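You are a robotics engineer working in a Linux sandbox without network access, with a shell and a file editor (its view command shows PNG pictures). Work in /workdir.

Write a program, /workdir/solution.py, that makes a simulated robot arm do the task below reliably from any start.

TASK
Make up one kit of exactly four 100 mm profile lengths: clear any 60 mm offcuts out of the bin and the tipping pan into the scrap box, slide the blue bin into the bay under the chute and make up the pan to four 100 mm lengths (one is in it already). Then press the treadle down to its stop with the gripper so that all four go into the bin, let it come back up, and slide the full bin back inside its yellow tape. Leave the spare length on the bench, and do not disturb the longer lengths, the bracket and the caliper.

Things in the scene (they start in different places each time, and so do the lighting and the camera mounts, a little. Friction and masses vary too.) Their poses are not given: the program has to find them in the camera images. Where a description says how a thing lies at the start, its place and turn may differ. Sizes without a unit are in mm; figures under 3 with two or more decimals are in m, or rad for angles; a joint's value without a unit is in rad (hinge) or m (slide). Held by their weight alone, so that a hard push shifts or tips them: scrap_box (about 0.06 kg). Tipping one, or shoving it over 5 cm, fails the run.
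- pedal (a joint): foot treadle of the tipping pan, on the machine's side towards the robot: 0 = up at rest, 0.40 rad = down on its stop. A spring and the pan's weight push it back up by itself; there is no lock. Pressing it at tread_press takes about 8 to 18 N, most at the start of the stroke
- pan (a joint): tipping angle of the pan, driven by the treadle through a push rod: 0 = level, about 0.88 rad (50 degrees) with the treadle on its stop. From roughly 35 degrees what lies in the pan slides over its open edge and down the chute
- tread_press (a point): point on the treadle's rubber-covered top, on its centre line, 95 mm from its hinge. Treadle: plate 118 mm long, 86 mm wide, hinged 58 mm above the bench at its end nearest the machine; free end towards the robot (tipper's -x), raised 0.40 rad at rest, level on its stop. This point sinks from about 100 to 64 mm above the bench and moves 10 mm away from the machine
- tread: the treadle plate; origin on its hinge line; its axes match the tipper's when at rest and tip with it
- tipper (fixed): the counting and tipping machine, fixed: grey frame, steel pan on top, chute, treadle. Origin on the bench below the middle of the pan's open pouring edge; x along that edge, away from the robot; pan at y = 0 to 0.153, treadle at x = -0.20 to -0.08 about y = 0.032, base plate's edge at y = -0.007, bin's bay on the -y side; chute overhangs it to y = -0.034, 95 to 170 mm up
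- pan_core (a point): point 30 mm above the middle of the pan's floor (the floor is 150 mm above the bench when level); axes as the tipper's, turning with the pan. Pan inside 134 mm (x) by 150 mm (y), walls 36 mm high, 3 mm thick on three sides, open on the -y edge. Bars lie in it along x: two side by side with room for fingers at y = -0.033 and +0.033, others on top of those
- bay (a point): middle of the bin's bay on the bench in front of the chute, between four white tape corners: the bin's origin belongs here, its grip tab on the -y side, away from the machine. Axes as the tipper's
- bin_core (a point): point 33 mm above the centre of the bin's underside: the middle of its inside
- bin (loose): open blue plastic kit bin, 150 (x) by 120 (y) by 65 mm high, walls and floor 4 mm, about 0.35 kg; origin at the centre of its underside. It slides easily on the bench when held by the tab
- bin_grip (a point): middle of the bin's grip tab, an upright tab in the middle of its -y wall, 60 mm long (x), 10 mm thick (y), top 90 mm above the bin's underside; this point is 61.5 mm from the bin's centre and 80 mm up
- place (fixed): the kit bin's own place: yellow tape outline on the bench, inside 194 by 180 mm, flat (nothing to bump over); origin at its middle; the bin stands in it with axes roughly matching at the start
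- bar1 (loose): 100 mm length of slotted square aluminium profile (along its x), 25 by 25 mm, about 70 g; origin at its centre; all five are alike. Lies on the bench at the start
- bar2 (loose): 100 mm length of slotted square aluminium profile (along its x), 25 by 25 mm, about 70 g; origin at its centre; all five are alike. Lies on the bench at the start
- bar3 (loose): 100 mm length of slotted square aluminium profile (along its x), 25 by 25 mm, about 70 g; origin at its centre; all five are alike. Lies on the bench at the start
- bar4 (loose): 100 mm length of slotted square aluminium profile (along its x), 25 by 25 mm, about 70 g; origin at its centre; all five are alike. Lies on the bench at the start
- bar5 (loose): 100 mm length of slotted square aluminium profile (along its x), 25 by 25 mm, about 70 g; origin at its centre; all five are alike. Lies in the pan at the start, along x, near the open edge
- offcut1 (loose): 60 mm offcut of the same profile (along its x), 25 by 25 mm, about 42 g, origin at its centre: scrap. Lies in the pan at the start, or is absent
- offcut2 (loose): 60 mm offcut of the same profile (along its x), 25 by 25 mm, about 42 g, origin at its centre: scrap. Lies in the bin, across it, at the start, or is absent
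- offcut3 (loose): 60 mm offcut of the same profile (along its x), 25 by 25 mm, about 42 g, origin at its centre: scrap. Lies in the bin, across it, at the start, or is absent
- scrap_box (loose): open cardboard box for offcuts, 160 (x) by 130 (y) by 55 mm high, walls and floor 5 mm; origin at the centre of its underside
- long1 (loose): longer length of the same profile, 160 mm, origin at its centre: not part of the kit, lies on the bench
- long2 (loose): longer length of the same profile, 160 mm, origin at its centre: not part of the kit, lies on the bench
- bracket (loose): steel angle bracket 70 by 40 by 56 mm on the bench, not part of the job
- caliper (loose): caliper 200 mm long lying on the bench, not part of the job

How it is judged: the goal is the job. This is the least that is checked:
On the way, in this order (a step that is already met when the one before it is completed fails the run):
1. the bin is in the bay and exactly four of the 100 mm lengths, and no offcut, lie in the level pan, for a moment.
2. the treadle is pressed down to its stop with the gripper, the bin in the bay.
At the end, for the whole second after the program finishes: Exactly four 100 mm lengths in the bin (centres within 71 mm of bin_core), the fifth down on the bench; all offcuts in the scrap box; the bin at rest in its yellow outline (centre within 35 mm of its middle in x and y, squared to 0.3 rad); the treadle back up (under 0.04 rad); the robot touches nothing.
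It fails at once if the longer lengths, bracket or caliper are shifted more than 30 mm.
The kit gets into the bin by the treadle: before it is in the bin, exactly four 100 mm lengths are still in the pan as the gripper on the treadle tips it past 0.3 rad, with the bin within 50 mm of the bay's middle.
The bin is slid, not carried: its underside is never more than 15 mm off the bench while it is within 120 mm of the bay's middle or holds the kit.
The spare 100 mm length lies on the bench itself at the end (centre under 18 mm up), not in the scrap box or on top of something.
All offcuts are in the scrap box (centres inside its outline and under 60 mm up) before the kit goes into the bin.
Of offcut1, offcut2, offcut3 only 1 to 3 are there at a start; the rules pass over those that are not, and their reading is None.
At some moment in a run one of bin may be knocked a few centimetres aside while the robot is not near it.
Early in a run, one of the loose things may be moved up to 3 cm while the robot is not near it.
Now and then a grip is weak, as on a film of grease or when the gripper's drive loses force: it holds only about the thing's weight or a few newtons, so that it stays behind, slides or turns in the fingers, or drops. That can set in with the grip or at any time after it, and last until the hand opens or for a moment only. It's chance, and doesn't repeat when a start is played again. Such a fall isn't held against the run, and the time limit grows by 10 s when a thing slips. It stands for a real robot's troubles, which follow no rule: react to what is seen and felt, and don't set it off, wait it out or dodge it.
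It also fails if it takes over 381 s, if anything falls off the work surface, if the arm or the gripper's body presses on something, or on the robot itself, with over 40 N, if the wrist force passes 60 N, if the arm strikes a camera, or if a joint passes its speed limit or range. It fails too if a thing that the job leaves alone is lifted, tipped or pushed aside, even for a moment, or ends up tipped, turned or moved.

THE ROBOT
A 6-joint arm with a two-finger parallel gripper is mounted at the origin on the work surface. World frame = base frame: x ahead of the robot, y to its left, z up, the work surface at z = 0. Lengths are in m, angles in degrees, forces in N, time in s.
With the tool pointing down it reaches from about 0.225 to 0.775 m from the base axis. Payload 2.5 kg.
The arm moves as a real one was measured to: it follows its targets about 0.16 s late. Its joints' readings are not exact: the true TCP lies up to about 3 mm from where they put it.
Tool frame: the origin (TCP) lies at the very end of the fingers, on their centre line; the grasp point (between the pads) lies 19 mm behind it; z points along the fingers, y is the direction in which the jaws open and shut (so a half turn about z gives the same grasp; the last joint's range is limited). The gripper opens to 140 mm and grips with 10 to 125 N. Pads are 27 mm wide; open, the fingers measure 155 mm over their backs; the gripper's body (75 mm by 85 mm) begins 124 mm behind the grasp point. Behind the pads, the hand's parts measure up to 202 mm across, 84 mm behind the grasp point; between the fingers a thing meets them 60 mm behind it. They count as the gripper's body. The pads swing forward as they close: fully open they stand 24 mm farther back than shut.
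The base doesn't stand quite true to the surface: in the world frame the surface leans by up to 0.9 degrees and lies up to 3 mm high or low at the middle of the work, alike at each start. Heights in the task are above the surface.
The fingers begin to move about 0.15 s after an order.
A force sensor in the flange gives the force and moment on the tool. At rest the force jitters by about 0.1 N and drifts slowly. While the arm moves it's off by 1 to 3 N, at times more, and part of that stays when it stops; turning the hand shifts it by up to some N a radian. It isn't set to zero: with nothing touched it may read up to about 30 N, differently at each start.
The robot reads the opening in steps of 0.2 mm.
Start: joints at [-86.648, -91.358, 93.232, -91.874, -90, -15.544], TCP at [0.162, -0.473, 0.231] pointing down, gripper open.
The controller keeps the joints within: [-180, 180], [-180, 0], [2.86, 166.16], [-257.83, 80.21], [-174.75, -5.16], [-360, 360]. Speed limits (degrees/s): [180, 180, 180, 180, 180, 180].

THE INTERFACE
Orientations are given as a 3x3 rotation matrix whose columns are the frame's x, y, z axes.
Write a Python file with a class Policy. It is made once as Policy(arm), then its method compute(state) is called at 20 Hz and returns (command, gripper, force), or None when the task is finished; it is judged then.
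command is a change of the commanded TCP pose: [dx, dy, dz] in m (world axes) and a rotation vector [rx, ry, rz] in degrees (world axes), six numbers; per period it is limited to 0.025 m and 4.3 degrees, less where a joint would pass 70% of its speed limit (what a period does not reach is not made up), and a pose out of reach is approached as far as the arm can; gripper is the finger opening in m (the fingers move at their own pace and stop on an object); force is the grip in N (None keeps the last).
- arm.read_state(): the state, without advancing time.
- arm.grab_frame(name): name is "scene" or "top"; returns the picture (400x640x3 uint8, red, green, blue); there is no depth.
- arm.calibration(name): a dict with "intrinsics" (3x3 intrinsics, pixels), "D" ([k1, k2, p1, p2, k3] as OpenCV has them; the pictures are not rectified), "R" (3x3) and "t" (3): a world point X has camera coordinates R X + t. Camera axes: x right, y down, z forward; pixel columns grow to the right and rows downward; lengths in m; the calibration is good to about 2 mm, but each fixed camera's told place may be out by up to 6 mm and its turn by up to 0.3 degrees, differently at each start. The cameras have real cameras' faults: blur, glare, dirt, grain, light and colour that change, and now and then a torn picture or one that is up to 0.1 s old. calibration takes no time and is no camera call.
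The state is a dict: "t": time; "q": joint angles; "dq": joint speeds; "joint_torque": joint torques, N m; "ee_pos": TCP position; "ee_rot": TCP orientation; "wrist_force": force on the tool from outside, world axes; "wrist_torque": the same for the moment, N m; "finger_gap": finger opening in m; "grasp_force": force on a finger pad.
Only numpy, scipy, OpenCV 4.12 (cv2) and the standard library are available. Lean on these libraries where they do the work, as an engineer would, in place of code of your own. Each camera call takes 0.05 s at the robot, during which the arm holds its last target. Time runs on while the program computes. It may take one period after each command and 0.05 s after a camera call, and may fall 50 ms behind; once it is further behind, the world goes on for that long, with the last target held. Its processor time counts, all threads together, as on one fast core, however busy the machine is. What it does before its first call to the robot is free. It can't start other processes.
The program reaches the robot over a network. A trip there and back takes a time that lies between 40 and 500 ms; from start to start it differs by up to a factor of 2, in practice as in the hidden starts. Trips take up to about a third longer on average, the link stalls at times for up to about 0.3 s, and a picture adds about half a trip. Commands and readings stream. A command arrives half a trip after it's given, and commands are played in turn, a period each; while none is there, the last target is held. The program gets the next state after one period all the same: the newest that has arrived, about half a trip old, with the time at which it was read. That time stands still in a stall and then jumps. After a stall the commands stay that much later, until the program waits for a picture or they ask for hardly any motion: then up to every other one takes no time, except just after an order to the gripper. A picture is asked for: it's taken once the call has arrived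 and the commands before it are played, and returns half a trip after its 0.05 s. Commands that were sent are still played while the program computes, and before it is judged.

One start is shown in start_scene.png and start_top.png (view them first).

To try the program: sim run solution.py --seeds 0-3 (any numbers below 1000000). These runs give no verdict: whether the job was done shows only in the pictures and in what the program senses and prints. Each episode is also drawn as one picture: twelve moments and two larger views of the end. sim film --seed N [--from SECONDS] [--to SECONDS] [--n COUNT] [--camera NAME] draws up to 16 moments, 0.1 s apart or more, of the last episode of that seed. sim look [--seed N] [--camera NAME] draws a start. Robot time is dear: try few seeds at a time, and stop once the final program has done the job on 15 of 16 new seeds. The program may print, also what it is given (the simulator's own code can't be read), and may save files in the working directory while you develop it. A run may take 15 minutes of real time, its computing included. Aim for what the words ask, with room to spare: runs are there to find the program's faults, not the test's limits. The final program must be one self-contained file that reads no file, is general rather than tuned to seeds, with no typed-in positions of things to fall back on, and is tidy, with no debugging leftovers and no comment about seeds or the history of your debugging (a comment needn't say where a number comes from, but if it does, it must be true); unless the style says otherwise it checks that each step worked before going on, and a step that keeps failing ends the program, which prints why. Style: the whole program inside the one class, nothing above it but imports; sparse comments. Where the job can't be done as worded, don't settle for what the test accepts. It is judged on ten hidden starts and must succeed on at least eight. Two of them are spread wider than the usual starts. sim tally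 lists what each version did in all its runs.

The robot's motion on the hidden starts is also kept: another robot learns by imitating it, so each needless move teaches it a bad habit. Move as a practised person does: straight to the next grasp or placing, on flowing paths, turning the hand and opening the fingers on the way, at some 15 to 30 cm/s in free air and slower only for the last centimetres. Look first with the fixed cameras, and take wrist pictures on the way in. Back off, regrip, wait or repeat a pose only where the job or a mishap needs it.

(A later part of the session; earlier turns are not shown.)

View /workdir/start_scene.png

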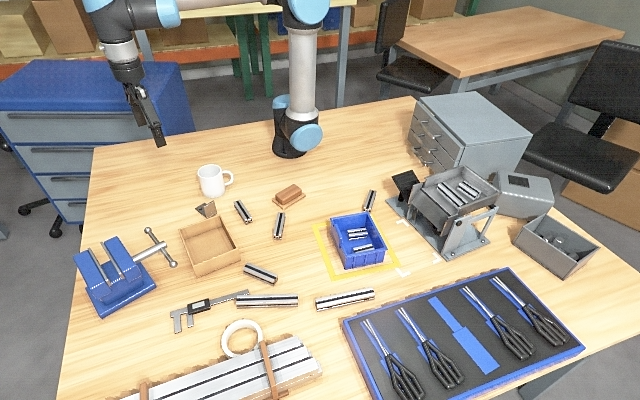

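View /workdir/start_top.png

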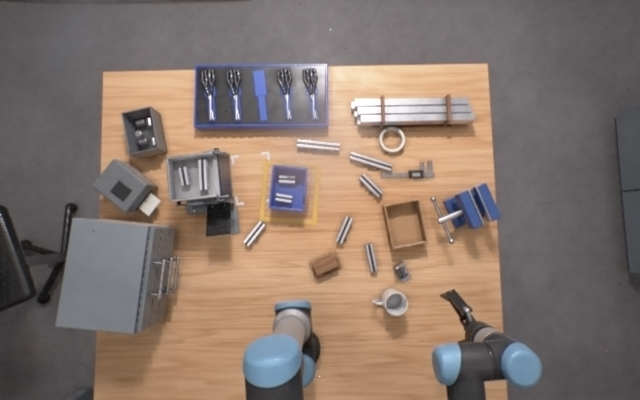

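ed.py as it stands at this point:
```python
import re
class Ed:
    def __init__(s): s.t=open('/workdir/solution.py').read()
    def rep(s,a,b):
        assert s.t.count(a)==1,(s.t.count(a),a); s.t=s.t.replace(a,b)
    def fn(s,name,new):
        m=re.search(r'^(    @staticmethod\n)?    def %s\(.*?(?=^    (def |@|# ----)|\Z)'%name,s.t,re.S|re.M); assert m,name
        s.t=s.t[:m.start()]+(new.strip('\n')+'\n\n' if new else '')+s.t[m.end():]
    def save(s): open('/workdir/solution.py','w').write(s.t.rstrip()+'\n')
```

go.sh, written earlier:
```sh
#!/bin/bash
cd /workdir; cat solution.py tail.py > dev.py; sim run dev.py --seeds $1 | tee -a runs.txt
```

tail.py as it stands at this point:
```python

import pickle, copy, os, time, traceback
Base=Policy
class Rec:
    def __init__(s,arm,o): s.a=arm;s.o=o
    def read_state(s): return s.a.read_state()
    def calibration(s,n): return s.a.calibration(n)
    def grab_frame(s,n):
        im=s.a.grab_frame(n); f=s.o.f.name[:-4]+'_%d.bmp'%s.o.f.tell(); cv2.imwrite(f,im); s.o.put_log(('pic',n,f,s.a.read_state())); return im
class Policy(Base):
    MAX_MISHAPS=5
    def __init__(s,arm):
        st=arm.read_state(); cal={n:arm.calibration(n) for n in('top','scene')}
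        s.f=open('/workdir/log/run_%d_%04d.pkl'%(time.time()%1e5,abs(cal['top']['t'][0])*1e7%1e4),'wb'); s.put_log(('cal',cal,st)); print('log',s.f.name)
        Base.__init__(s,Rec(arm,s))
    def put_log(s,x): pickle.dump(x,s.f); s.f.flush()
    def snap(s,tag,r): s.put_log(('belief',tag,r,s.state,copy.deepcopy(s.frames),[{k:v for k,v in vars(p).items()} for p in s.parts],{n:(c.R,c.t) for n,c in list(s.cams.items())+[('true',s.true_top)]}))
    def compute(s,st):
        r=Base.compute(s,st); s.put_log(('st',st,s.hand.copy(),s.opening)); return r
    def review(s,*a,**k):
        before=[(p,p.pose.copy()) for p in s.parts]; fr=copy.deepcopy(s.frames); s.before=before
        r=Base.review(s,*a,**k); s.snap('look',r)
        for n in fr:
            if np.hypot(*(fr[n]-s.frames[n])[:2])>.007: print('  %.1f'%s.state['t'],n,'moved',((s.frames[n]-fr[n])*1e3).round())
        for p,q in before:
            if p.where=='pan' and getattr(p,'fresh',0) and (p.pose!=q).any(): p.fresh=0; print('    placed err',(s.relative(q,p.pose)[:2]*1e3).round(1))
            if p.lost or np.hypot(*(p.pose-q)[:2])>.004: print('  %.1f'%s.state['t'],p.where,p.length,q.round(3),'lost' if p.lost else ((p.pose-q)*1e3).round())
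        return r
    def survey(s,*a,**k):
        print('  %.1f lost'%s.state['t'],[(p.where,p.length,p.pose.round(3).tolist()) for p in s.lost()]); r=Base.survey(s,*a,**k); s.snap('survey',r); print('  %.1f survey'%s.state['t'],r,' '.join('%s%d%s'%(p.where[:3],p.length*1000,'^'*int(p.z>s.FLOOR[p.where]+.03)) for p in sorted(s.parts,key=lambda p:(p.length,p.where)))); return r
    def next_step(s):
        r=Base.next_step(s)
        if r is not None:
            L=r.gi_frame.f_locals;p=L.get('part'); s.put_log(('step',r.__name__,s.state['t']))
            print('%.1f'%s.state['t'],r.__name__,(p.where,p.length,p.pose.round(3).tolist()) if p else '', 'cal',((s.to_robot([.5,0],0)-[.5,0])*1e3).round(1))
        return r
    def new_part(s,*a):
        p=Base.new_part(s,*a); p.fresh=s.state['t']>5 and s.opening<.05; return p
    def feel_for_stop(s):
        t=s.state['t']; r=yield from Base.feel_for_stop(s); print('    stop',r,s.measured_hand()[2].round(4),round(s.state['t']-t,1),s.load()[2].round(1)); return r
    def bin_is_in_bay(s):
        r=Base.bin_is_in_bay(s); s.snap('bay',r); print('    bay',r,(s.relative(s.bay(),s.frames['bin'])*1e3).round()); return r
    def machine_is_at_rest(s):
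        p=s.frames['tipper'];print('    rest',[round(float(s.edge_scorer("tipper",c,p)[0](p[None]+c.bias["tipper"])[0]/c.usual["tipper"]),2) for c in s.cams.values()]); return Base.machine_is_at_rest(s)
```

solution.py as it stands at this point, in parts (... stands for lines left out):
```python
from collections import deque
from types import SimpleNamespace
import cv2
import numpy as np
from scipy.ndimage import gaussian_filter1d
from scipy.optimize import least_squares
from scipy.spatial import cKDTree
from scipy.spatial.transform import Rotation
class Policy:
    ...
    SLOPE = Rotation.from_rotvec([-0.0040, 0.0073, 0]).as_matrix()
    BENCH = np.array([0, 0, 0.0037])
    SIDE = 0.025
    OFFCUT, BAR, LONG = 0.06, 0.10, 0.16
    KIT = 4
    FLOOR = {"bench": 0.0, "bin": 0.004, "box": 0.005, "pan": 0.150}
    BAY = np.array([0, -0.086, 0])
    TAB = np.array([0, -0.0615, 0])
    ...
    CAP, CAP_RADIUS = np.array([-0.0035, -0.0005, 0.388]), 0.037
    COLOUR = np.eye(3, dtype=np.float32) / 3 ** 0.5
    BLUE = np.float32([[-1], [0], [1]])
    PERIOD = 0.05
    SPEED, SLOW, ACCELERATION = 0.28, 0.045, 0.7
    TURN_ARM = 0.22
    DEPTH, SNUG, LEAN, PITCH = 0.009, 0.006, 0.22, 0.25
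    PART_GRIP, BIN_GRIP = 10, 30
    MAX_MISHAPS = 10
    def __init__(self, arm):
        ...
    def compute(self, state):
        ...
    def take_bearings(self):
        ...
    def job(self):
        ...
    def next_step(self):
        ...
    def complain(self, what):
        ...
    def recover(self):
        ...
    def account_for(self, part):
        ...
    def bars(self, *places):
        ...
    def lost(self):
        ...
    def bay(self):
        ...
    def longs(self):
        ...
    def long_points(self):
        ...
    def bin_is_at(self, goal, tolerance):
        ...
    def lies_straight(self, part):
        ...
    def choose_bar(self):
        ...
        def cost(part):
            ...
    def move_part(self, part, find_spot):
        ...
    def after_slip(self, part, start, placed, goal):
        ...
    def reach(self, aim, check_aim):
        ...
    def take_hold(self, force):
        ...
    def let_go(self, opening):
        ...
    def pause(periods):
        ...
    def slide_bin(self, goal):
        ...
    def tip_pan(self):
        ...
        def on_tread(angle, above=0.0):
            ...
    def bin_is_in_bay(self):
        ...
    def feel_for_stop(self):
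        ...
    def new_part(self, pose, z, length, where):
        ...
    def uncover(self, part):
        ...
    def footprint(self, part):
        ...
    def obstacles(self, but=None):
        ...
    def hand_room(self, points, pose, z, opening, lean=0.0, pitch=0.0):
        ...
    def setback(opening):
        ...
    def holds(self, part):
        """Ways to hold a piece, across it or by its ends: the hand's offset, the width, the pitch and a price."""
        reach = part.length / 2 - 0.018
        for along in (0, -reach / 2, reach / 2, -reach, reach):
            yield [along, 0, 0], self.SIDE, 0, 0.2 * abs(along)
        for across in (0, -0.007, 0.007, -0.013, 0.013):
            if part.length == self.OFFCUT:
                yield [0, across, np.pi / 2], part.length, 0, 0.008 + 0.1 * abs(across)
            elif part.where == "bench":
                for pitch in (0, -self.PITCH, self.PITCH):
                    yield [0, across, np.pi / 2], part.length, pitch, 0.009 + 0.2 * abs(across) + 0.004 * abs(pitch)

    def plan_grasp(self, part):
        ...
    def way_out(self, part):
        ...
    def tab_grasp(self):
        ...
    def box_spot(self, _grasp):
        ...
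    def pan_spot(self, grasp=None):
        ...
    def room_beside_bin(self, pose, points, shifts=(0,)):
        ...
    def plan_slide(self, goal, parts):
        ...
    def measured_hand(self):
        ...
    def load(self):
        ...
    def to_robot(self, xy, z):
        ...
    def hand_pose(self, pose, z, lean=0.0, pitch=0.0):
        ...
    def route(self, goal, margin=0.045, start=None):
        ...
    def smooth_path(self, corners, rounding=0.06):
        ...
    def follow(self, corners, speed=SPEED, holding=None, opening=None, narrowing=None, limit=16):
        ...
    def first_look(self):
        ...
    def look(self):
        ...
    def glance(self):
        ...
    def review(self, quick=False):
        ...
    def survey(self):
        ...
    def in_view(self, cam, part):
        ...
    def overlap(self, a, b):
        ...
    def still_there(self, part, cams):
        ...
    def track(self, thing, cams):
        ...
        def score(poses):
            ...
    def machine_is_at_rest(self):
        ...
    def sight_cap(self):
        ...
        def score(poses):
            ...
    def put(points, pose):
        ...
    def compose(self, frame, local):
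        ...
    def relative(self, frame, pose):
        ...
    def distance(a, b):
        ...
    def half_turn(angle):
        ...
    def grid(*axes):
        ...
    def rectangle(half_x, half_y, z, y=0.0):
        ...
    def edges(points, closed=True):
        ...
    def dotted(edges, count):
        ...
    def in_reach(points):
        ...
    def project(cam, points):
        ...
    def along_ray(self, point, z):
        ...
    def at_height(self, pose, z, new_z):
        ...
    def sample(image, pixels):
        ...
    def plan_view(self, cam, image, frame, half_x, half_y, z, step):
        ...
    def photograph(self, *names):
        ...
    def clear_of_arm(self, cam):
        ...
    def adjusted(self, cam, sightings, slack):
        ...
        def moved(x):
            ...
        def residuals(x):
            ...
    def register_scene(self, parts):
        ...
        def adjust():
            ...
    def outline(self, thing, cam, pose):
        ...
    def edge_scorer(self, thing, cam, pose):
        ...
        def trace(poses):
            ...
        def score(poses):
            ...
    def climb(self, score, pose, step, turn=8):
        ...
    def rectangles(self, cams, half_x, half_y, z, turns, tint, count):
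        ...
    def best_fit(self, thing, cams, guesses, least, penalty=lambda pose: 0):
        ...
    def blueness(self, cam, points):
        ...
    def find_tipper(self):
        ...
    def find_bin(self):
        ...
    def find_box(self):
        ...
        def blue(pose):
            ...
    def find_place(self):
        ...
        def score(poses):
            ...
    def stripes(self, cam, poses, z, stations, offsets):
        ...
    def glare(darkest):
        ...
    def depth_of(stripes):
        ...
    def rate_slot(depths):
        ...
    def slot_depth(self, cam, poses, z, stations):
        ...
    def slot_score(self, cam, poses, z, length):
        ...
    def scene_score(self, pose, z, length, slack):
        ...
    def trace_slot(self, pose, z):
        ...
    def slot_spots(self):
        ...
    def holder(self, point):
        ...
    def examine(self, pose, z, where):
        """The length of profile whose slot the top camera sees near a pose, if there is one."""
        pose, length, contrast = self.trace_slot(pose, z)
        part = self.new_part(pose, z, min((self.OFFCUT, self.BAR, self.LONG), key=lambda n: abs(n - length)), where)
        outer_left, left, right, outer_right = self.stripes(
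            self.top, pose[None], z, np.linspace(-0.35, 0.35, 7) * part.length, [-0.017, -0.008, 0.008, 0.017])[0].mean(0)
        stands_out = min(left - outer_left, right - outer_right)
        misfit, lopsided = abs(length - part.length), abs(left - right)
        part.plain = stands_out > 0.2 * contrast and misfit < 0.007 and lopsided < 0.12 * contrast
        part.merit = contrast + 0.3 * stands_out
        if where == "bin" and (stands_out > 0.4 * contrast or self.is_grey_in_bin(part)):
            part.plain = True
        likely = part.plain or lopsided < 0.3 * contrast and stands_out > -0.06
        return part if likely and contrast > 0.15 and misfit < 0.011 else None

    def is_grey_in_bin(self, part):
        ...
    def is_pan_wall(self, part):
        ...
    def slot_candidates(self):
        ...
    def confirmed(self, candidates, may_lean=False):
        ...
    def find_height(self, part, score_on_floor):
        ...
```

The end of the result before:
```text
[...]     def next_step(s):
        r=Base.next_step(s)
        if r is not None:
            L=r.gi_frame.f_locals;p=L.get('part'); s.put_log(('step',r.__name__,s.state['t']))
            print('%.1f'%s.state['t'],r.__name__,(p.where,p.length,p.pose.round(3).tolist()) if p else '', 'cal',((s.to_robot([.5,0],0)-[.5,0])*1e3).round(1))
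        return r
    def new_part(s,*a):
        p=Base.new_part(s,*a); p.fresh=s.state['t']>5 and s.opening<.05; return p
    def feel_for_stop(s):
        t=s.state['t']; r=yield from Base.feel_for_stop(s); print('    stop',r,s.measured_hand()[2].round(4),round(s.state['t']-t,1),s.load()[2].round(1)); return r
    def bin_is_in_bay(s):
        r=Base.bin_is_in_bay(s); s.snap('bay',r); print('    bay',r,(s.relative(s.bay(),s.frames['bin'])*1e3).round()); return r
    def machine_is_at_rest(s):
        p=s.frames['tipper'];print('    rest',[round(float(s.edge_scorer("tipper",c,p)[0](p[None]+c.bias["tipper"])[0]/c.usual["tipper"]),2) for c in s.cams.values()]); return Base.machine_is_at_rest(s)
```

```bash
cd /workdir && sed -n 306,378p solution.py; sed -n 904,990p solution.py; cat t31.py; cat t28.py; awk 'length>124{print NR": "length}' solution.py
```

```text
            return self.look() and self.survey() or self.complain("the pieces do not add up")
        return True

    def tip_pan(self):
        tipper = self.frames["tipper"]

        def on_tread(angle, above=0.0):
            """Where the fingertips rest on the treadle raised by an angle: on their edge nearest the robot."""
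            x = -0.084 - 0.1 * np.cos(angle) + 0.006 * np.sin(angle) + 0.0135
            z = 0.058 + 0.1 * np.sin(angle) + 0.006 * np.cos(angle)
            return self.hand_pose(self.compose(tipper, [x, 0.028, 0]), z + above)

        if not (yield from self.follow(self.route(on_tread(0.4, 0.012)) + [on_tread(0.32)], opening=0.0, limit=32)):
            return self.complain("the hand met something")
        if not self.bin_is_in_bay():
            self.complain("the bin was moved out of the bay")
            yield from self.follow([on_tread(0.4, 0.01)], speed=0.08, limit=np.inf)
            return self.look()
        stroke = [on_tread(angle) for angle in (0.2, 0.1, -0.01)]
        on_stop = (yield from self.follow(stroke, speed=0.025, limit=24)) and (yield from self.feel_for_stop())
        if on_stop:
            yield from self.pause(6)
        yield from self.follow([on_tread(0.2), on_tread(0.4, 0.01)], speed=0.08, limit=np.inf)
        if not on_stop:
            return self.complain("the treadle did not reach its stop")
        self.parts = [p for p in self.parts if p.where != "pan"]
        self.delivered = self.KIT
        return True

    def bin_is_in_bay(self):
        """A last look before anything slides; a second one if the bin seems to have shifted."""
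        for names, tolerance in ((["scene"], 0.007), (["scene", "top"], 0.014)):
            self.photograph(*names)
            self.track("bin", [self.cams[name] for name in names])
            if self.bin_is_at(self.bay(), tolerance):
                return True
        return False

    def feel_for_stop(self):
        """Presses on, never more than 1.5 mm ahead of the arm, until the force rises."""
        loads = []
        for _ in range(200):
            loads.append(self.load()[2])
            ahead = self.measured_hand()[2] - self.hand[2]
            if loads[-1] > min(loads) + 8 and self.measured_hand()[2] < 0.068:
                return True
            if loads[-1] > 36 or self.hand[2] < 0.056:
                break
            self.hand[2] -= np.clip(0.0015 - ahead, 0, 0.0002)
            yield
        return False

    # ---- choosing grasps and places

    def new_part(self, pose, z, length, where):
        """A piece with its top at height z. One that is covered, or cannot be made out, is neither checked nor picked."""
        return SimpleNamespace(pose=pose, z=z, length=length, where=where,
                               covered=False, lost=False, leans=False, usual=None)

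    def uncover(self, part):
        for other in self.parts:
            if other.covered and other.where == part.where and self.overlap(part, other):
                other.covered = False

    def footprint(self, part):
        along = np.linspace(-0.5, 0.5, 21) * part.length
        return self.put(self.grid(along, np.linspace(-0.5, 0.5, 5) * self.SIDE, [part.z]), part.pose)

    def obstacles(self, but=None):
        """Points on the tops of everything that is known to stand on the bench."""
        pan = [self.edges(self.rectangle(0.067 + d, 0.075 + d / 2, 0.187, 0.075 + d / 2), False) for d in (0, 0.008)]
        chute = [self.edges(self.rectangle(0.072, 0.017, 0.17, -0.017))[::2], [[(-0.07, -0.034, 0.1), (0.07, -0.034, 0.1)]]]
        frame = self.edges(self.rectangle(0.092, 0.08, 0.165, 0.07))[::2]

    # ---- finding the machine, the bin, the box and the tape by their outlines

    def outline(self, thing, cam, pose):
        """The edges of a thing that a camera sees, in the thing's own frame."""
        if thing == "tipper":
            rim = [self.edges(self.rectangle(0.067 + d, 0.07 + d / 2, 0.187, 0.08 + d / 2), False) for d in (0, 0.008)]
            tread = self.edges(np.array([(-0.1, -0.011, 0.07), (-0.193, -0.011, 0.109), (-0.193, 0.075, 0.109),
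                                         (-0.1, 0.075, 0.07)]), False)
            lip = [[(-0.06, 0, 0.15), (0.06, 0, 0.15)]]
            if cam is self.top:
                return np.concatenate(rim + [tread, lip])
            base = self.edges(np.array([(-0.04, -0.007, 0), (0.106, -0.007, 0), (0.106, 0.17, 0)]), False)
            return np.concatenate(rim + [tread[:2], lip, base])
        if thing == "bin":
            rim, foot, inside = self.rectangle(0.078, 0.064, 0.065, -0.001), self.rectangle(0.07, 0.057, 0), []
        else:
            rim, foot = self.rectangle(0.08, 0.065, 0.055), self.rectangle(0.08, 0.065, 0)
            inside = [self.edges(self.rectangle(0.075, 0.06, 0.055))]
        corners = np.r_[rim, foot]
        hull = cv2.convexHull(self.project(cam, self.put(corners, pose)).astype(np.float32), returnPoints=False)
        return np.concatenate([self.edges(corners[hull[:, 0]])] + inside)

    def edge_scorer(self, thing, cam, pose):
        """A function that rates poses by the contrast along a thing's edges, and the share of them in view."""
        model = self.outline(thing, cam, pose)
        along = np.linspace(0.1, 0.9, 12, dtype=np.float32)[:, None]
        image, half_width = (cam.blue, 1.8) if thing == "bin" else (cam.colour, 0.8)

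        def trace(poses):
            ends = self.project(cam, self.put(model, poses)).astype(np.float32)
            run = ends[:, :, 1:] - ends[:, :, :1]
            across = run[..., ::-1] * np.float32([half_width, -half_width]) / np.linalg.norm(run, axis=-1, keepdims=True)
            return ends[:, :, :1] + run * along, across

        line = trace(pose[None])[0][0]
        lengths = np.linalg.norm(line[:, -1] - line[:, 0], axis=-1)
        weight = self.sample(cam.clear, line) * lengths[:, None]
        total = weight.sum(1) + 1e-6

        def score(poses):
            line, across = trace(poses)
            step = self.sample(image, line + across) - self.sample(image, line - across)
            contrast = np.linalg.norm((weight[:, None] @ step)[:, :, 0], axis=-1) / total
            return np.log1p(contrast / 0.1) @ total / total.sum()
        return score, total.sum() / (len(along) * lengths.sum())

    def climb(self, score, pose, step, turn=8):
        """Coarse-to-fine search for the best pose within some four steps."""
        moves = np.unique(self.grid(*[np.arange(-2, 3)] * 3) * [1, 1, turn], axis=0)
        while step > 0.0004:
            poses = pose + moves * step
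            scores = score(poses)
            pose, step = poses[scores.argmax()], step / 2
        return pose, scores.max()

    def rectangles(self, cams, half_x, half_y, z, turns, tint, count):
        """The likeliest poses within reach of a level rectangle at height z."""
        step, found = 0.005, []
        plans = [self.plan_view(cam, cam.colour, [0.5, 0, 0], 0.45, 0.68, z, step)[0] @ tint for cam in cams]
        size = plans[0].shape[1::-1]
        middle = (np.array(size) - 1) / 2
        for yaw in turns:
            turn, total = cv2.getRotationMatrix2D(tuple(middle), -np.degrees(yaw), 1), 0
            for plan in plans:
                view = cv2.warpAffine(plan, turn, size, borderMode=cv2.BORDER_REPLICATE)
                for axis, half, other in ((0, half_x, half_y), (1, half_y, half_x)):
                    n = int(1.7 * other / step) | 1
                    mid = cv2.blur(view, (1, n) if axis else (n, 1)).reshape(plan.shape)
                    before, after = np.roll(mid, 1, axis), np.roll(mid, -1, axis)
                    energy = ((before - after) ** 2 + (2 * mid - before - after) ** 2) @ np.ones(plan.shape[2], np.float32)
                    energy = np.log(np.sqrt(energy) + 0.04)
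                    total = total + np.roll(energy, round(half / step), axis) + np.roll(energy, -round(half / step), axis)
            rows, columns = np.nonzero(total == cv2.dilate(total, np.ones((7, 7))))
            poses = self.compose([0.5, 0, yaw], np.c_[rows - middle[1], columns - middle[0], 0 * rows] * step)
            found.append(np.c_[poses, total[rows, columns]][self.in_reach(poses)])
        found, best = np.concatenate(found), []
        while len(best) < count:
            best.append(found[found[:, 3].argmax(), :3])
            found = found[np.hypot(*(found[:, :2] - best[-1][:2]).T) > 0.015]
        return best

    def best_fit(self, thing, cams, guesses, least, penalty=lambda pose: 0):
        fits = []
        for guess in guesses:
            scorers = [self.edge_scorer(thing, cam, guess)[0] for cam in cams]
            pose, score = self.climb(lambda poses: np.mean([s(poses) for s in scorers], 0), guess, 0.005)
from t28 import *
np.set_printoptions(precision=3)
def g(P,p): 
    r=P.plan_grasp(p);return 'room %.1f'%(r.room*1e3),np.array(r.offset),round(r.opening*1e3),r.way[0][2:]
P,_=at(read('22642_4313'),13.8)
for c in P.cams.values(): c.bias={'bin':0,'box':0}
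print(P.survey(),[(P.relative(P.frames['bin'],p.pose),g(P,p)) for p in P.parts if p.where=='bin'])
ims=[]
def slide(P,k,im):
    t0=time.time();L=[p for p in P.parts if p.length>.15];tr=P.plan_slide(P.bay(),L);t0=time.time()-t0
    pts=np.concatenate([P.footprint(p) for p in L]);r=min(P.room_beside_bin(q,pts)[0] for a,b in zip(tr,tr[1:]) for q in np.linspace(a,b,3))
    n=sum(min(P.room_beside_bin(q,P.footprint(p))[0] for q in tr)<.01 for p in P.bars('bench'))
    if r<.011 or n>2 or tr[:,0].min()<min(tr[0,0],tr[-1,0])-.03:
        print(k,'slide room %.3f'%r,'bars in way',n,'xmin %.3f'%tr[:,0].min(),round(t0,3));z=draw(P,P.top,im,2)
        for q in tr[::2]: cv2.polylines(z,[(P.project(P.top,P.put(P.rectangle(.075,.06,0),q))*2).astype(np.int32)],1,(255,255,255))
        ims.append(z[180:620,250:1000])
P,pics=at(read('22642_1172'),0);slide(P,'s70',pics['top']);print([g(P,p) for p in P.parts if p.length==.06])
for k,a in arms():
    P=Policy(a);P.first_look();slide(P,k,a.d['top'][0])
    n=[len(P.bars('bench')),len(P.bars('pan')),sum(p.length==.16 for p in P.parts),len(P.lost()),len(P.bars('bin'))]
    if n!=[4,1,2,0,0]: print(k,'COUNT',n)
    if k in(26,41): print(k,[p.where for p in P.parts if p.length==.06])
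    for p in P.parts:
        if p.length<.15 and P.plan_grasp(p).room<.0054: print(k,p.where,p.length,*g(P,p))
    # anything slot-like of the right length that the scene camera sees too but was rejected
    for s in P.slot_spots()[:60]:
        w=P.holder(np.r_[s[:2],.025]);z=P.FLOOR[w]+.025;q,l,c=P.trace_slot(P.at_height(s,.025,z),z)
        if w!='bench' and abs(l-.06)<.012 and c>.12 and all(P.distance(q,p.pose)>.03 for p in P.parts) and P.scene_score(q,z,.06,.003)>1.3: print(k,'rejected?',w,P.relative(P.frames['tipper' if w=='pan' else w],q),l,c)
cv2.imwrite('pics/a.png',grid(ims[:9],3))
from lg import *
import os
np.set_printoptions(precision=2,suppress=True,linewidth=220)
def arms():
    for k in range(len(os.listdir('data'))): yield k,Arm(load(k))
    L=read('22071_0398');p={x[1]:x[2] for x in [x for x in L if x[0]=='pic'][:2]};yield 's55',Arm({'cal':L[0][1],'st':L[0][2],'top':[p['top']],'scene':[p['scene']]})
if __name__=='__main__':
 for k,a in arms():
    P=Policy(a);P.first_look();del P.frames['box']
    cams=[P.top,P.scene];floor=P.grid(*[np.linspace(-.05,.05,9)]*2,[.03])[None]
    rims=P.rectangles(cams,.078,.063,.055,np.arange(-1.5,1.6,.125),P.COLOUR,40)
    out=[]
    for i,r in enumerate(rims):
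        if np.percentile(P.blueness(P.put(floor,r)),60)>.17 or P.holder(np.r_[r[:2],.055])!='bench': continue
        sc=[P.edge_scorer('box',c,r)[0] for c in cams];p,v=P.climb(lambda q:np.mean([s(q) for s in sc],0),r,.005)
        b=[np.median(P.sample(c.colour,P.project(c,P.put(floor,p)))@P.BLUE)-c.wood for c in cams]
        out.append((v,i,p,b,[s(p[None])[0] for s in sc]))
        if len(out)==8:break
    out.sort(key=lambda o:-o[0]);b=out[0];o=[x for x in out if P.distance(x[2],b[2])>.04][:1]
    print(k,*['| %.2f #%d %s blue %s sc %s'%(x[0],x[1],x[2],np.array(x[3]),np.array(x[4])) for x in [b]+o],'wood %.2f %.2f'%(P.top.wood,P.scene.wood))
395: 126
787: 127
900: 126
1021: 127
1127: 125
```

```bash
cd /workdir && export OPENBLAS_NUM_THREADS=1 && cat > e34.py <<'EOF'
from ed import Ed
e=Ed()
e.rep('''                yield [0, across, np.pi / 2], part.length, 0, 0.008 + 0.1 * abs(across)
''','''                for skew in (0, -0.08, 0.08):
                    yield [0, across, np.pi / 2 + skew], part.length, 0, 0.008 + 0.1 * abs(across) + 0.03 * abs(skew)
''')
e.rep('''        chute = [self.edges(self.rectangle(0.072, 0.017, 0.17, -0.017))[::2], [[(-0.07, -0.034, 0.1), (0.07, -0.034, 0.1)]]]
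''','''        chute = [self.edges(self.rectangle(0.072, 0.017, 0.17, -0.017))[::2],
                 [[(-0.07, -0.034, 0.1), (0.07, -0.034, 0.1)]]]
''') if False else None
e.save()
EOF
python3 e34.py; awk 'length>120{print NR": "length": "$0}' solution.py; time python3 t31.py
```

```text
361: 122:         """A piece with its top at height z. One that is covered, or cannot be made out, is neither checked nor picked."""
377: 124:         chute = [self.edges(self.rectangle(0.072, 0.017, 0.17, -0.017))[::2], [[(-0.07, -0.034, 0.1), (0.07, -0.034, 0.1)]]]
383: 123:             "bin": [self.edges(self.rectangle(0.071, 0.056, 0.065)), self.edges(self.rectangle(0.08, 0.063, 0.065, 0.002)),
395: 126:         for bottom, half_u, half_v in ((-0.002, 0.0135, half + 0.0075), (0.031 + self.setback(opening), 0.0135, half + 0.014),
444: 121:                         way[:0] = (self.compose(pose, [0, -0.055 * lean, 0]), snug_z + 0.055, lean), (pose, snug_z, lean)
465: 121:         """Two offcuts go on the box's floor and the third on the first; after a spill they are let go at that height."""
479: 123:         options = [(abs(abs(y - 0.075) - 0.033) + 0.01 * y, [0, y, 0], floor, None) for y in np.arange(0.03, 0.121, 0.003)]
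564: 122:         """Closely spaced points from the hand through the corners, which are rounded off. Turns are scaled to lengths."""
580: 121:         """Moves along a path. Fails if what is held is lost, or backs off if the hand meets something or is about to."""
629: 122:             if any(not p.covered for p in offcuts) and len(self.bars("pan")) == 1 and len(self.bars("bench")) == self.KIT:
669: 121:                   and (seen.where, seen.length) != ("box", self.OFFCUT) and not (seen.where == "bin" and self.delivered)]
731: 123:         return any(self.edge_scorer("tipper", cam, pose)[0](pose[None] + cam.bias["tipper"])[0] > 0.7 * cam.usual["tipper"]
788: 127:         return np.array([(-half_x, y - half_y, z), (-half_x, y + half_y, z), (half_x, y + half_y, z), (half_x, y - half_y, z)])
852: 121:         limbs = [(shoulder + 0.138 * left, elbow + 0.138 * left, 0.06), (elbow - 0.02 * left, elbow + 0.16 * left, 0.06),
869: 122:         """The camera moved, within its tolerance, to fit sightings (point, pixel, direction weighted by its accuracy)."""
901: 126:                 pixel, ahead = self.project(self.scene, self.put([(0, 0, part.z), (0.01, 0, part.z)], poses[scores.argmax()]))
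937: 121:             across = run[..., ::-1] * np.float32([half_width, -half_width]) / np.linalg.norm(run, axis=-1, keepdims=True)
975: 123:                     energy = ((before - after) ** 2 + (2 * mid - before - after) ** 2) @ np.ones(plan.shape[2], np.float32)
977: 122:                     total = total + np.roll(energy, round(half / step), axis) + np.roll(energy, -round(half / step), axis)
1022: 127:         rings = np.array([self.dotted(self.edges(self.rectangle(0.097 + d, 0.09 + d, 0)), 10) for d in (-0.007, 0.008, 0.023)])
1090: 121:             flanks = [cv2.warpAffine(mid, np.array([[1, 0, d * np.cos(yaw)], [0, 1, -d * np.sin(yaw)]]), mid.shape[::-1])
1116: 122:             self.top, pose[None], z, np.linspace(-0.35, 0.35, 7) * part.length, [-0.017, -0.008, 0.008, 0.017])[0].mean(0)
1128: 125:         floor = self.put(self.grid(np.linspace(-0.06, 0.06, 13), np.linspace(-0.045, 0.045, 9), [0.004]), self.frames["bin"])
1129: 124:         sides = self.put(self.grid([-0.008, 0.008], [-0.015, 0, 0.015], [part.z])[:, [1, 0, 2]], part.pose).reshape(2, 3, 3)
1177: 123:         part.pose, part.z, part.leans = self.at_height(part.pose, part.z, part.z + rise), part.z + rise, abs(slope) > 0.012
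True [(array([0.053, 0.012, 1.488]), ('room 3.7', array([0.   , 0.   , 1.651]), 71, (np.float64(-0.22),)))]
s70 slide room -0.006 bars in way 2 xmin 0.540 0.027
[('room 5.5', array([0, 0, 0]), 36, (np.float64(0.22),))]
2 slide room 0.008 bars in way 1 xmin 0.575 0.015
26 ['pan', 'bin', 'bin']
41 ['bin']
47 slide room 0.008 bars in way 0 xmin 0.598 0.014
50 slide room -0.039 bars in way 2 xmin 0.490 0.021
63 COUNT [4, 1, 1, 0, 0]

real	2m3.787s
user	1m57.977s
sys	0m4.452s
```

```bash
cd /workdir && export OPENBLAS_NUM_THREADS=1 && cp solution.py keep_v14.py && cat > e35.py <<'EOF'
from ed import Ed
e=Ed()
e.rep('"""A piece with its top at height z. One that is covered, or cannot be made out, is neither checked nor picked."""','"""A piece with its top at height z. One that is covered or in doubt is neither checked nor picked."""')
e.rep('''        chute = [self.edges(self.rectangle(0.072, 0.017, 0.17, -0.017))[::2], [[(-0.07, -0.034, 0.1), (0.07, -0.034, 0.1)]]]
''','''        chute = [self.edges(self.rectangle(0.072, 0.017, 0.17, -0.017))[::2],
                 [[(-0.07, -0.034, 0.1), (0.07, -0.034, 0.1)]]]
''')
e.rep('''            "bin": [self.edges(self.rectangle(0.071, 0.056, 0.065)), self.edges(self.rectangle(0.08, 0.063, 0.065, 0.002)),
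''','''            "bin": [self.edges(self.rectangle(0.071, 0.056, 0.065)),
                    self.edges(self.rectangle(0.08, 0.063, 0.065, 0.002)),
''')
e.rep('''((-0.002, 0.0135, half + 0.0075), (0.031 + self.setback(opening), 0.0135, half + 0.014),
                                       (0.072, 0.019, half + 0.032), (0.11, 0.02, max(0.058, half + 0.033)),
''','''((-0.002, 0.0135, half + 0.0075),
                                       (0.031 + self.setback(opening), 0.0135, half + 0.014),
                                       (0.072, 0.019, half + 0.032),
                                       (0.11, 0.02, max(0.058, half + 0.033)),
''')
e.rep('''                        way[:0] = (self.compose(pose, [0, -0.055 * lean, 0]), snug_z + 0.055, lean), (pose, snug_z, lean)
''','''                        above = self.compose(pose, [0, -0.055 * lean, 0])
                        way[:0] = (above, snug_z + 0.055, lean), (pose, snug_z, lean)
''')
e.rep('''"""Two offcuts go on the box's floor and the third on the first; after a spill they are let go at that height."""''','''"""Two offcuts go on the box's floor and the third on the first; after a spill all go in at that height."""''')
e.rep('''        options = [(abs(abs(y - 0.075) - 0.033) + 0.01 * y, [0, y, 0], floor, None) for y in np.arange(0.03, 0.121, 0.003)]
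''','''        options = [(abs(abs(y - 0.075) - 0.033) + 0.01 * y, [0, y, 0], floor, None)
                   for y in np.arange(0.03, 0.121, 0.003)]
''')
e.rep('"""Closely spaced points from the hand through the corners, which are rounded off. Turns are scaled to lengths."""','"""Closely spaced points from the hand through the rounded corners. Turns are scaled to lengths."""')
e.rep('"""Moves along a path. Fails if what is held is lost, or backs off if the hand meets something or is about to."""','"""Moves along a path. Fails if what is held is lost; backs off if the hand meets something or is about to."""')
e.rep('''            if any(not p.covered for p in offcuts) and len(self.bars("pan")) == 1 and len(self.bars("bench")) == self.KIT:
''','''            all_bars_seen = len(self.bars("pan")) == 1 and len(self.bars("bench")) == self.KIT
            if all_bars_seen and any(not p.covered for p in offcuts):
''')
e.rep('''                  and (seen.where, seen.length) != ("box", self.OFFCUT) and not (seen.where == "bin" and self.delivered)]
''','''                  and (seen.where, seen.length) != ("box", self.OFFCUT)
                  and not (seen.where == "bin" and self.delivered)]
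''')
e.rep('''        return any(self.edge_scorer("tipper", cam, pose)[0](pose[None] + cam.bias["tipper"])[0] > 0.7 * cam.usual["tipper"]
                   for cam in self.cams.values())
''','''        return any(self.edge_scorer("tipper", cam, pose)[0](pose[None] + cam.bias["tipper"])[0]
                   > 0.7 * cam.usual["tipper"] for cam in self.cams.values())
''')
e.rep('''        return np.array([(-half_x, y - half_y, z), (-half_x, y + half_y, z), (half_x, y + half_y, z), (half_x, y - half_y, z)])
''','''        return np.array([(-half_x, y - half_y, z), (-half_x, y + half_y, z),
                         (half_x, y + half_y, z), (half_x, y - half_y, z)])
''')
e.rep('''        limbs = [(shoulder + 0.138 * left, elbow + 0.138 * left, 0.06), (elbow - 0.02 * left, elbow + 0.16 * left, 0.06),
''','''        limbs = [(shoulder + 0.138 * left, elbow + 0.138 * left, 0.06),
                 (elbow - 0.02 * left, elbow + 0.16 * left, 0.06),
''')
e.rep('"""The camera moved, within its tolerance, to fit sightings (point, pixel, direction weighted by its accuracy)."""','"""The camera moved, within its tolerance, to fit sightings: (point, pixel, direction times accuracy)."""')
e.rep('''                pixel, ahead = self.project(self.scene, self.put([(0, 0, part.z), (0.01, 0, part.z)], poses[scores.argmax()]))
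''','''                slot = self.put([(0, 0, part.z), (0.01, 0, part.z)], poses[scores.argmax()])
                pixel, ahead = self.project(self.scene, slot)
''')
e.rep('''            across = run[..., ::-1] * np.float32([half_width, -half_width]) / np.linalg.norm(run, axis=-1, keepdims=True)
''','''            across = run[..., ::-1] * np.float32([1, -1]) * half_width / np.linalg.norm(run, axis=-1, keepdims=True)
''')
e.rep('''                    energy = ((before - after) ** 2 + (2 * mid - before - after) ** 2) @ np.ones(plan.shape[2], np.float32)
                    energy = np.log(np.sqrt(energy) + 0.04)
                    total = total + np.roll(energy, round(half / step), axis) + np.roll(energy, -round(half / step), axis)
''','''                    energy = (before - after) ** 2 + (2 * mid - before - after) ** 2
                    energy = np.log(np.sqrt(energy @ np.ones(plan.shape[2], np.float32)) + 0.04)
                    shift = round(half / step)
                    total = total + np.roll(energy, shift, axis) + np.roll(energy, -shift, axis)
''')
e.rep('''        rings = np.array([self.dotted(self.edges(self.rectangle(0.097 + d, 0.09 + d, 0)), 10) for d in (-0.007, 0.008, 0.023)])
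''','''        rings = np.array([self.dotted(self.edges(self.rectangle(0.097 + d, 0.09 + d, 0)), 10)
                          for d in (-0.007, 0.008, 0.023)])
''')
e.rep('''            flanks = [cv2.warpAffine(mid, np.array([[1, 0, d * np.cos(yaw)], [0, 1, -d * np.sin(yaw)]]), mid.shape[::-1])
                      for d in (-2.75, 2.75)]
''','''            shifts = [np.array([[1, 0, d * np.cos(yaw)], [0, 1, -d * np.sin(yaw)]]) for d in (-2.75, 2.75)]
            flanks = [cv2.warpAffine(mid, shift, mid.shape[::-1]) for shift in shifts]
''')
e.rep('''        outer_left, left, right, outer_right = self.stripes(
            self.top, pose[None], z, np.linspace(-0.35, 0.35, 7) * part.length, [-0.017, -0.008, 0.008, 0.017])[0].mean(0)
''','''        stations, offsets = np.linspace(-0.35, 0.35, 7) * part.length, [-0.017, -0.008, 0.008, 0.017]
        outer_left, left, right, outer_right = self.stripes(self.top, pose[None], z, stations, offsets)[0].mean(0)
''')
e.rep('''        floor = self.put(self.grid(np.linspace(-0.06, 0.06, 13), np.linspace(-0.045, 0.045, 9), [0.004]), self.frames["bin"])
        sides = self.put(self.grid([-0.008, 0.008], [-0.015, 0, 0.015], [part.z])[:, [1, 0, 2]], part.pose).reshape(2, 3, 3)
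        return self.blueness(self.top, sides).mean(1).max() < 0.6 * np.median(self.blueness(self.top, floor[None]))
''','''        floor = self.grid(np.linspace(-0.06, 0.06, 13), np.linspace(-0.045, 0.045, 9), [self.FLOOR["bin"]])
        sides = self.grid([-0.015, 0, 0.015], [-0.008, 0.008], [part.z]).reshape(3, 2, 3)
        bin_blue = np.median(self.blueness(self.top, self.put(floor[None], self.frames["bin"])))
        return self.blueness(self.top, self.put(sides, part.pose)).mean(0).max() < 0.6 * bin_blue
''')
e.rep('''        part.pose, part.z, part.leans = self.at_height(part.pose, part.z, part.z + rise), part.z + rise, abs(slope) > 0.012
''','''        part.pose, part.z = self.at_height(part.pose, part.z, part.z + rise), part.z + rise
        part.leans = abs(slope) > 0.012
''')
e.save()
EOF
python3 e35.py; awk 'length>120{print NR": "length": "$0}' solution.py; ./go.sh 70,72,24,28 | grep -v "placed err"
```

```text
seed 70: stopped at 65.05 s: the force at the wrist passed 60 N (65.05 s, 1.79 s of it while the program computed)
  peaks (forces smoothed over 0.04 s; joint_speed as a share of its limit): {'wrist_N': 61.18, 'joint_speed': 0.36}
  printed:
    log /workdir/log/run_23475_1172.pkl
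    0.8 move_part ('pan', 0.06, [0.595, 0.403, 0.033]) cal [-0.  0.]
      6.2 lost [('bench', 0.1, [0.522, -0.146, 1.17])]
      6.2 survey True pan60 ben100 ben100 ben100 ben100 pan100 ben160 ben160
      6.2 bench 0.1 [ 0.518 -0.145  1.187] [22. -5. 10.]
    15.6 move_part ('bench', 0.1, [0.54, -0.15, 1.197]) cal [-4.1 -1.8]
    24.1 move_part ('bench', 0.1, [0.468, -0.036, 1.354]) cal [-2.4 -2.3]
    32.9 move_part ('bench', 0.1, [0.426, -0.187, 1.606]) cal [-2.1 -2.4]
    42.5 slide_bin  cal [-2.4 -2.9]
    50.9 tip_pan  cal [-2.3 -2.8]
        bay True [ -0.   5. -20.]
        stop True 0.0605 3.1 17.3
    59.6 slide_bin  cal [-2.3 -2.8]
seed 72: stopped at 16.09 s: the force at the wrist passed 60 N (16.09 s, 1.2 s of it while the program computed)
  peaks (forces smoothed over 0.04 s; joint_speed as a share of its limit): {'wrist_N': 60.36, 'joint_speed': 0.28}
  printed:
    log /workdir/log/run_23474_4313.pkl
    0.7 move_part ('bin', 0.06, [0.537, -0.15, 1.455]) cal [-0.  0.]
      11.1 lost [('bench', 0.1, [0.425, -0.088, 0.406]), ('bin', 0.06, [0.61, -0.161, 1.372])]
      11.1 survey True bin60 box60 pan60 ben100 ben100 ben100 ben100 pan100 ben160 ben160
      11.1 bin moved [-58.   3. -50.]
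      11.1 bin 0.06 [ 0.61  -0.161  1.372] [-41.   0. -40.]
    11.1 move_part ('bin', 0.06, [0.569, -0.161, 1.332]) cal [-5.9 -3.6]
seed 24: ran (71.32 s, 1.48 s of it while the program computed)
  peaks (forces smoothed over 0.04 s; joint_speed as a share of its limit): {'wrist_N': 24.88, 'joint_speed': 0.36}
  printed:
    log /workdir/log/run_23475_2734.pkl
    0.7 move_part ('pan', 0.06, [0.624, 0.3, 0.314]) cal [-0.  0.]
    12.9 move_part ('bench', 0.1, [0.505, 0.034, 1.017]) cal [  2.3 -10.3]
    20.5 move_part ('bench', 0.1, [0.435, -0.092, 0.912]) cal [  3.3 -10.5]
    28.7 move_part ('bench', 0.1, [0.577, -0.258, 1.972]) cal [  3.  -11.1]
    37.7 slide_bin  cal [  3.1 -11.3]
      42.0 pan 0.1 [0.623 0.223 0.087] [ -4.  -2. -35.]
    43.9 tip_pan  cal [  3.2 -11.3]
        bay False [-59.   4.  74.]
    47.6 s: the bin was moved out of the bay
    48.6 slide_bin  cal [  3.2 -11.2]
    54.4 tip_pan  cal [  3.5 -11.3]
        bay True [-2. -6.  0.]
        stop True 0.0607 2.4 16.3
    62.2 slide_bin  cal [  3.5 -11.3]
      69.6 lost []
      69.6 survey True box60 ben100 ben160 ben160
        rest [1.0, 0.98]
    Done: the kit is in the bin and the bin is in its place.
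seed 28: ran (76.93 s, 1.62 s of it while the program computed)
  peaks (forces smoothed over 0.04 s; joint_speed as a share of its limit): {'wrist_N': 25.12, 'joint_speed': 0.3}
  printed:
    log /workdir/log/run_23476_1199.pkl
    0.5 move_part ('bin', 0.06, [0.511, -0.035, 1.901]) cal [0. 0.]
    10.6 move_part ('bin', 0.06, [0.581, -0.026, 1.86]) cal [-0.3 -4.6]
    18.8 move_part ('pan', 0.06, [0.556, 0.383, 3.035]) cal [ 0.2 -4.7]
    28.4 move_part ('bench', 0.1, [0.411, 0.096, 2.862]) cal [-0.  -4.5]
    36.0 move_part ('bench', 0.1, [0.579, -0.163, 0.553]) cal [ 0.3 -4.5]
      40.3 pan 0.1 [ 0.577  0.381 -0.11 ] [2. 5. 0.]
    44.6 move_part ('bench', 0.1, [0.414, -0.178, 2.726]) cal [ 0.6 -5. ]
      49.1 bin moved [-55.  18. -42.]
      49.1 pan 0.1 [ 0.578  0.385 -0.11 ] [-3.  5.  0.]
    53.5 slide_bin  cal [ 0.3 -5.6]
      57.9 pan 0.1 [ 0.573  0.32  -0.147] [-1.  4. 15.]
    59.9 tip_pan  cal [ 0.4 -5.7]
        bay True [-3.  3. -8.]
        stop True 0.0604 2.4 16.3
    67.7 slide_bin  cal [ 0.4 -5.7]
      75.3 lost []
      75.3 survey True box60 box60 box60^ ben100 ben160 ben160
        rest [0.94, 0.96]
    Done: the kit is in the bin and the bin is in its place.
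seed 24 drawn, picture: /workdir/pics/film_127_24.png
seed 28 drawn, picture: /workdir/pics/film_127_28.png
seed 70 drawn, picture: /workdir/pics/film_127_70.png
seed 72 drawn, picture: /workdir/pics/film_127_72.png
4 run
```

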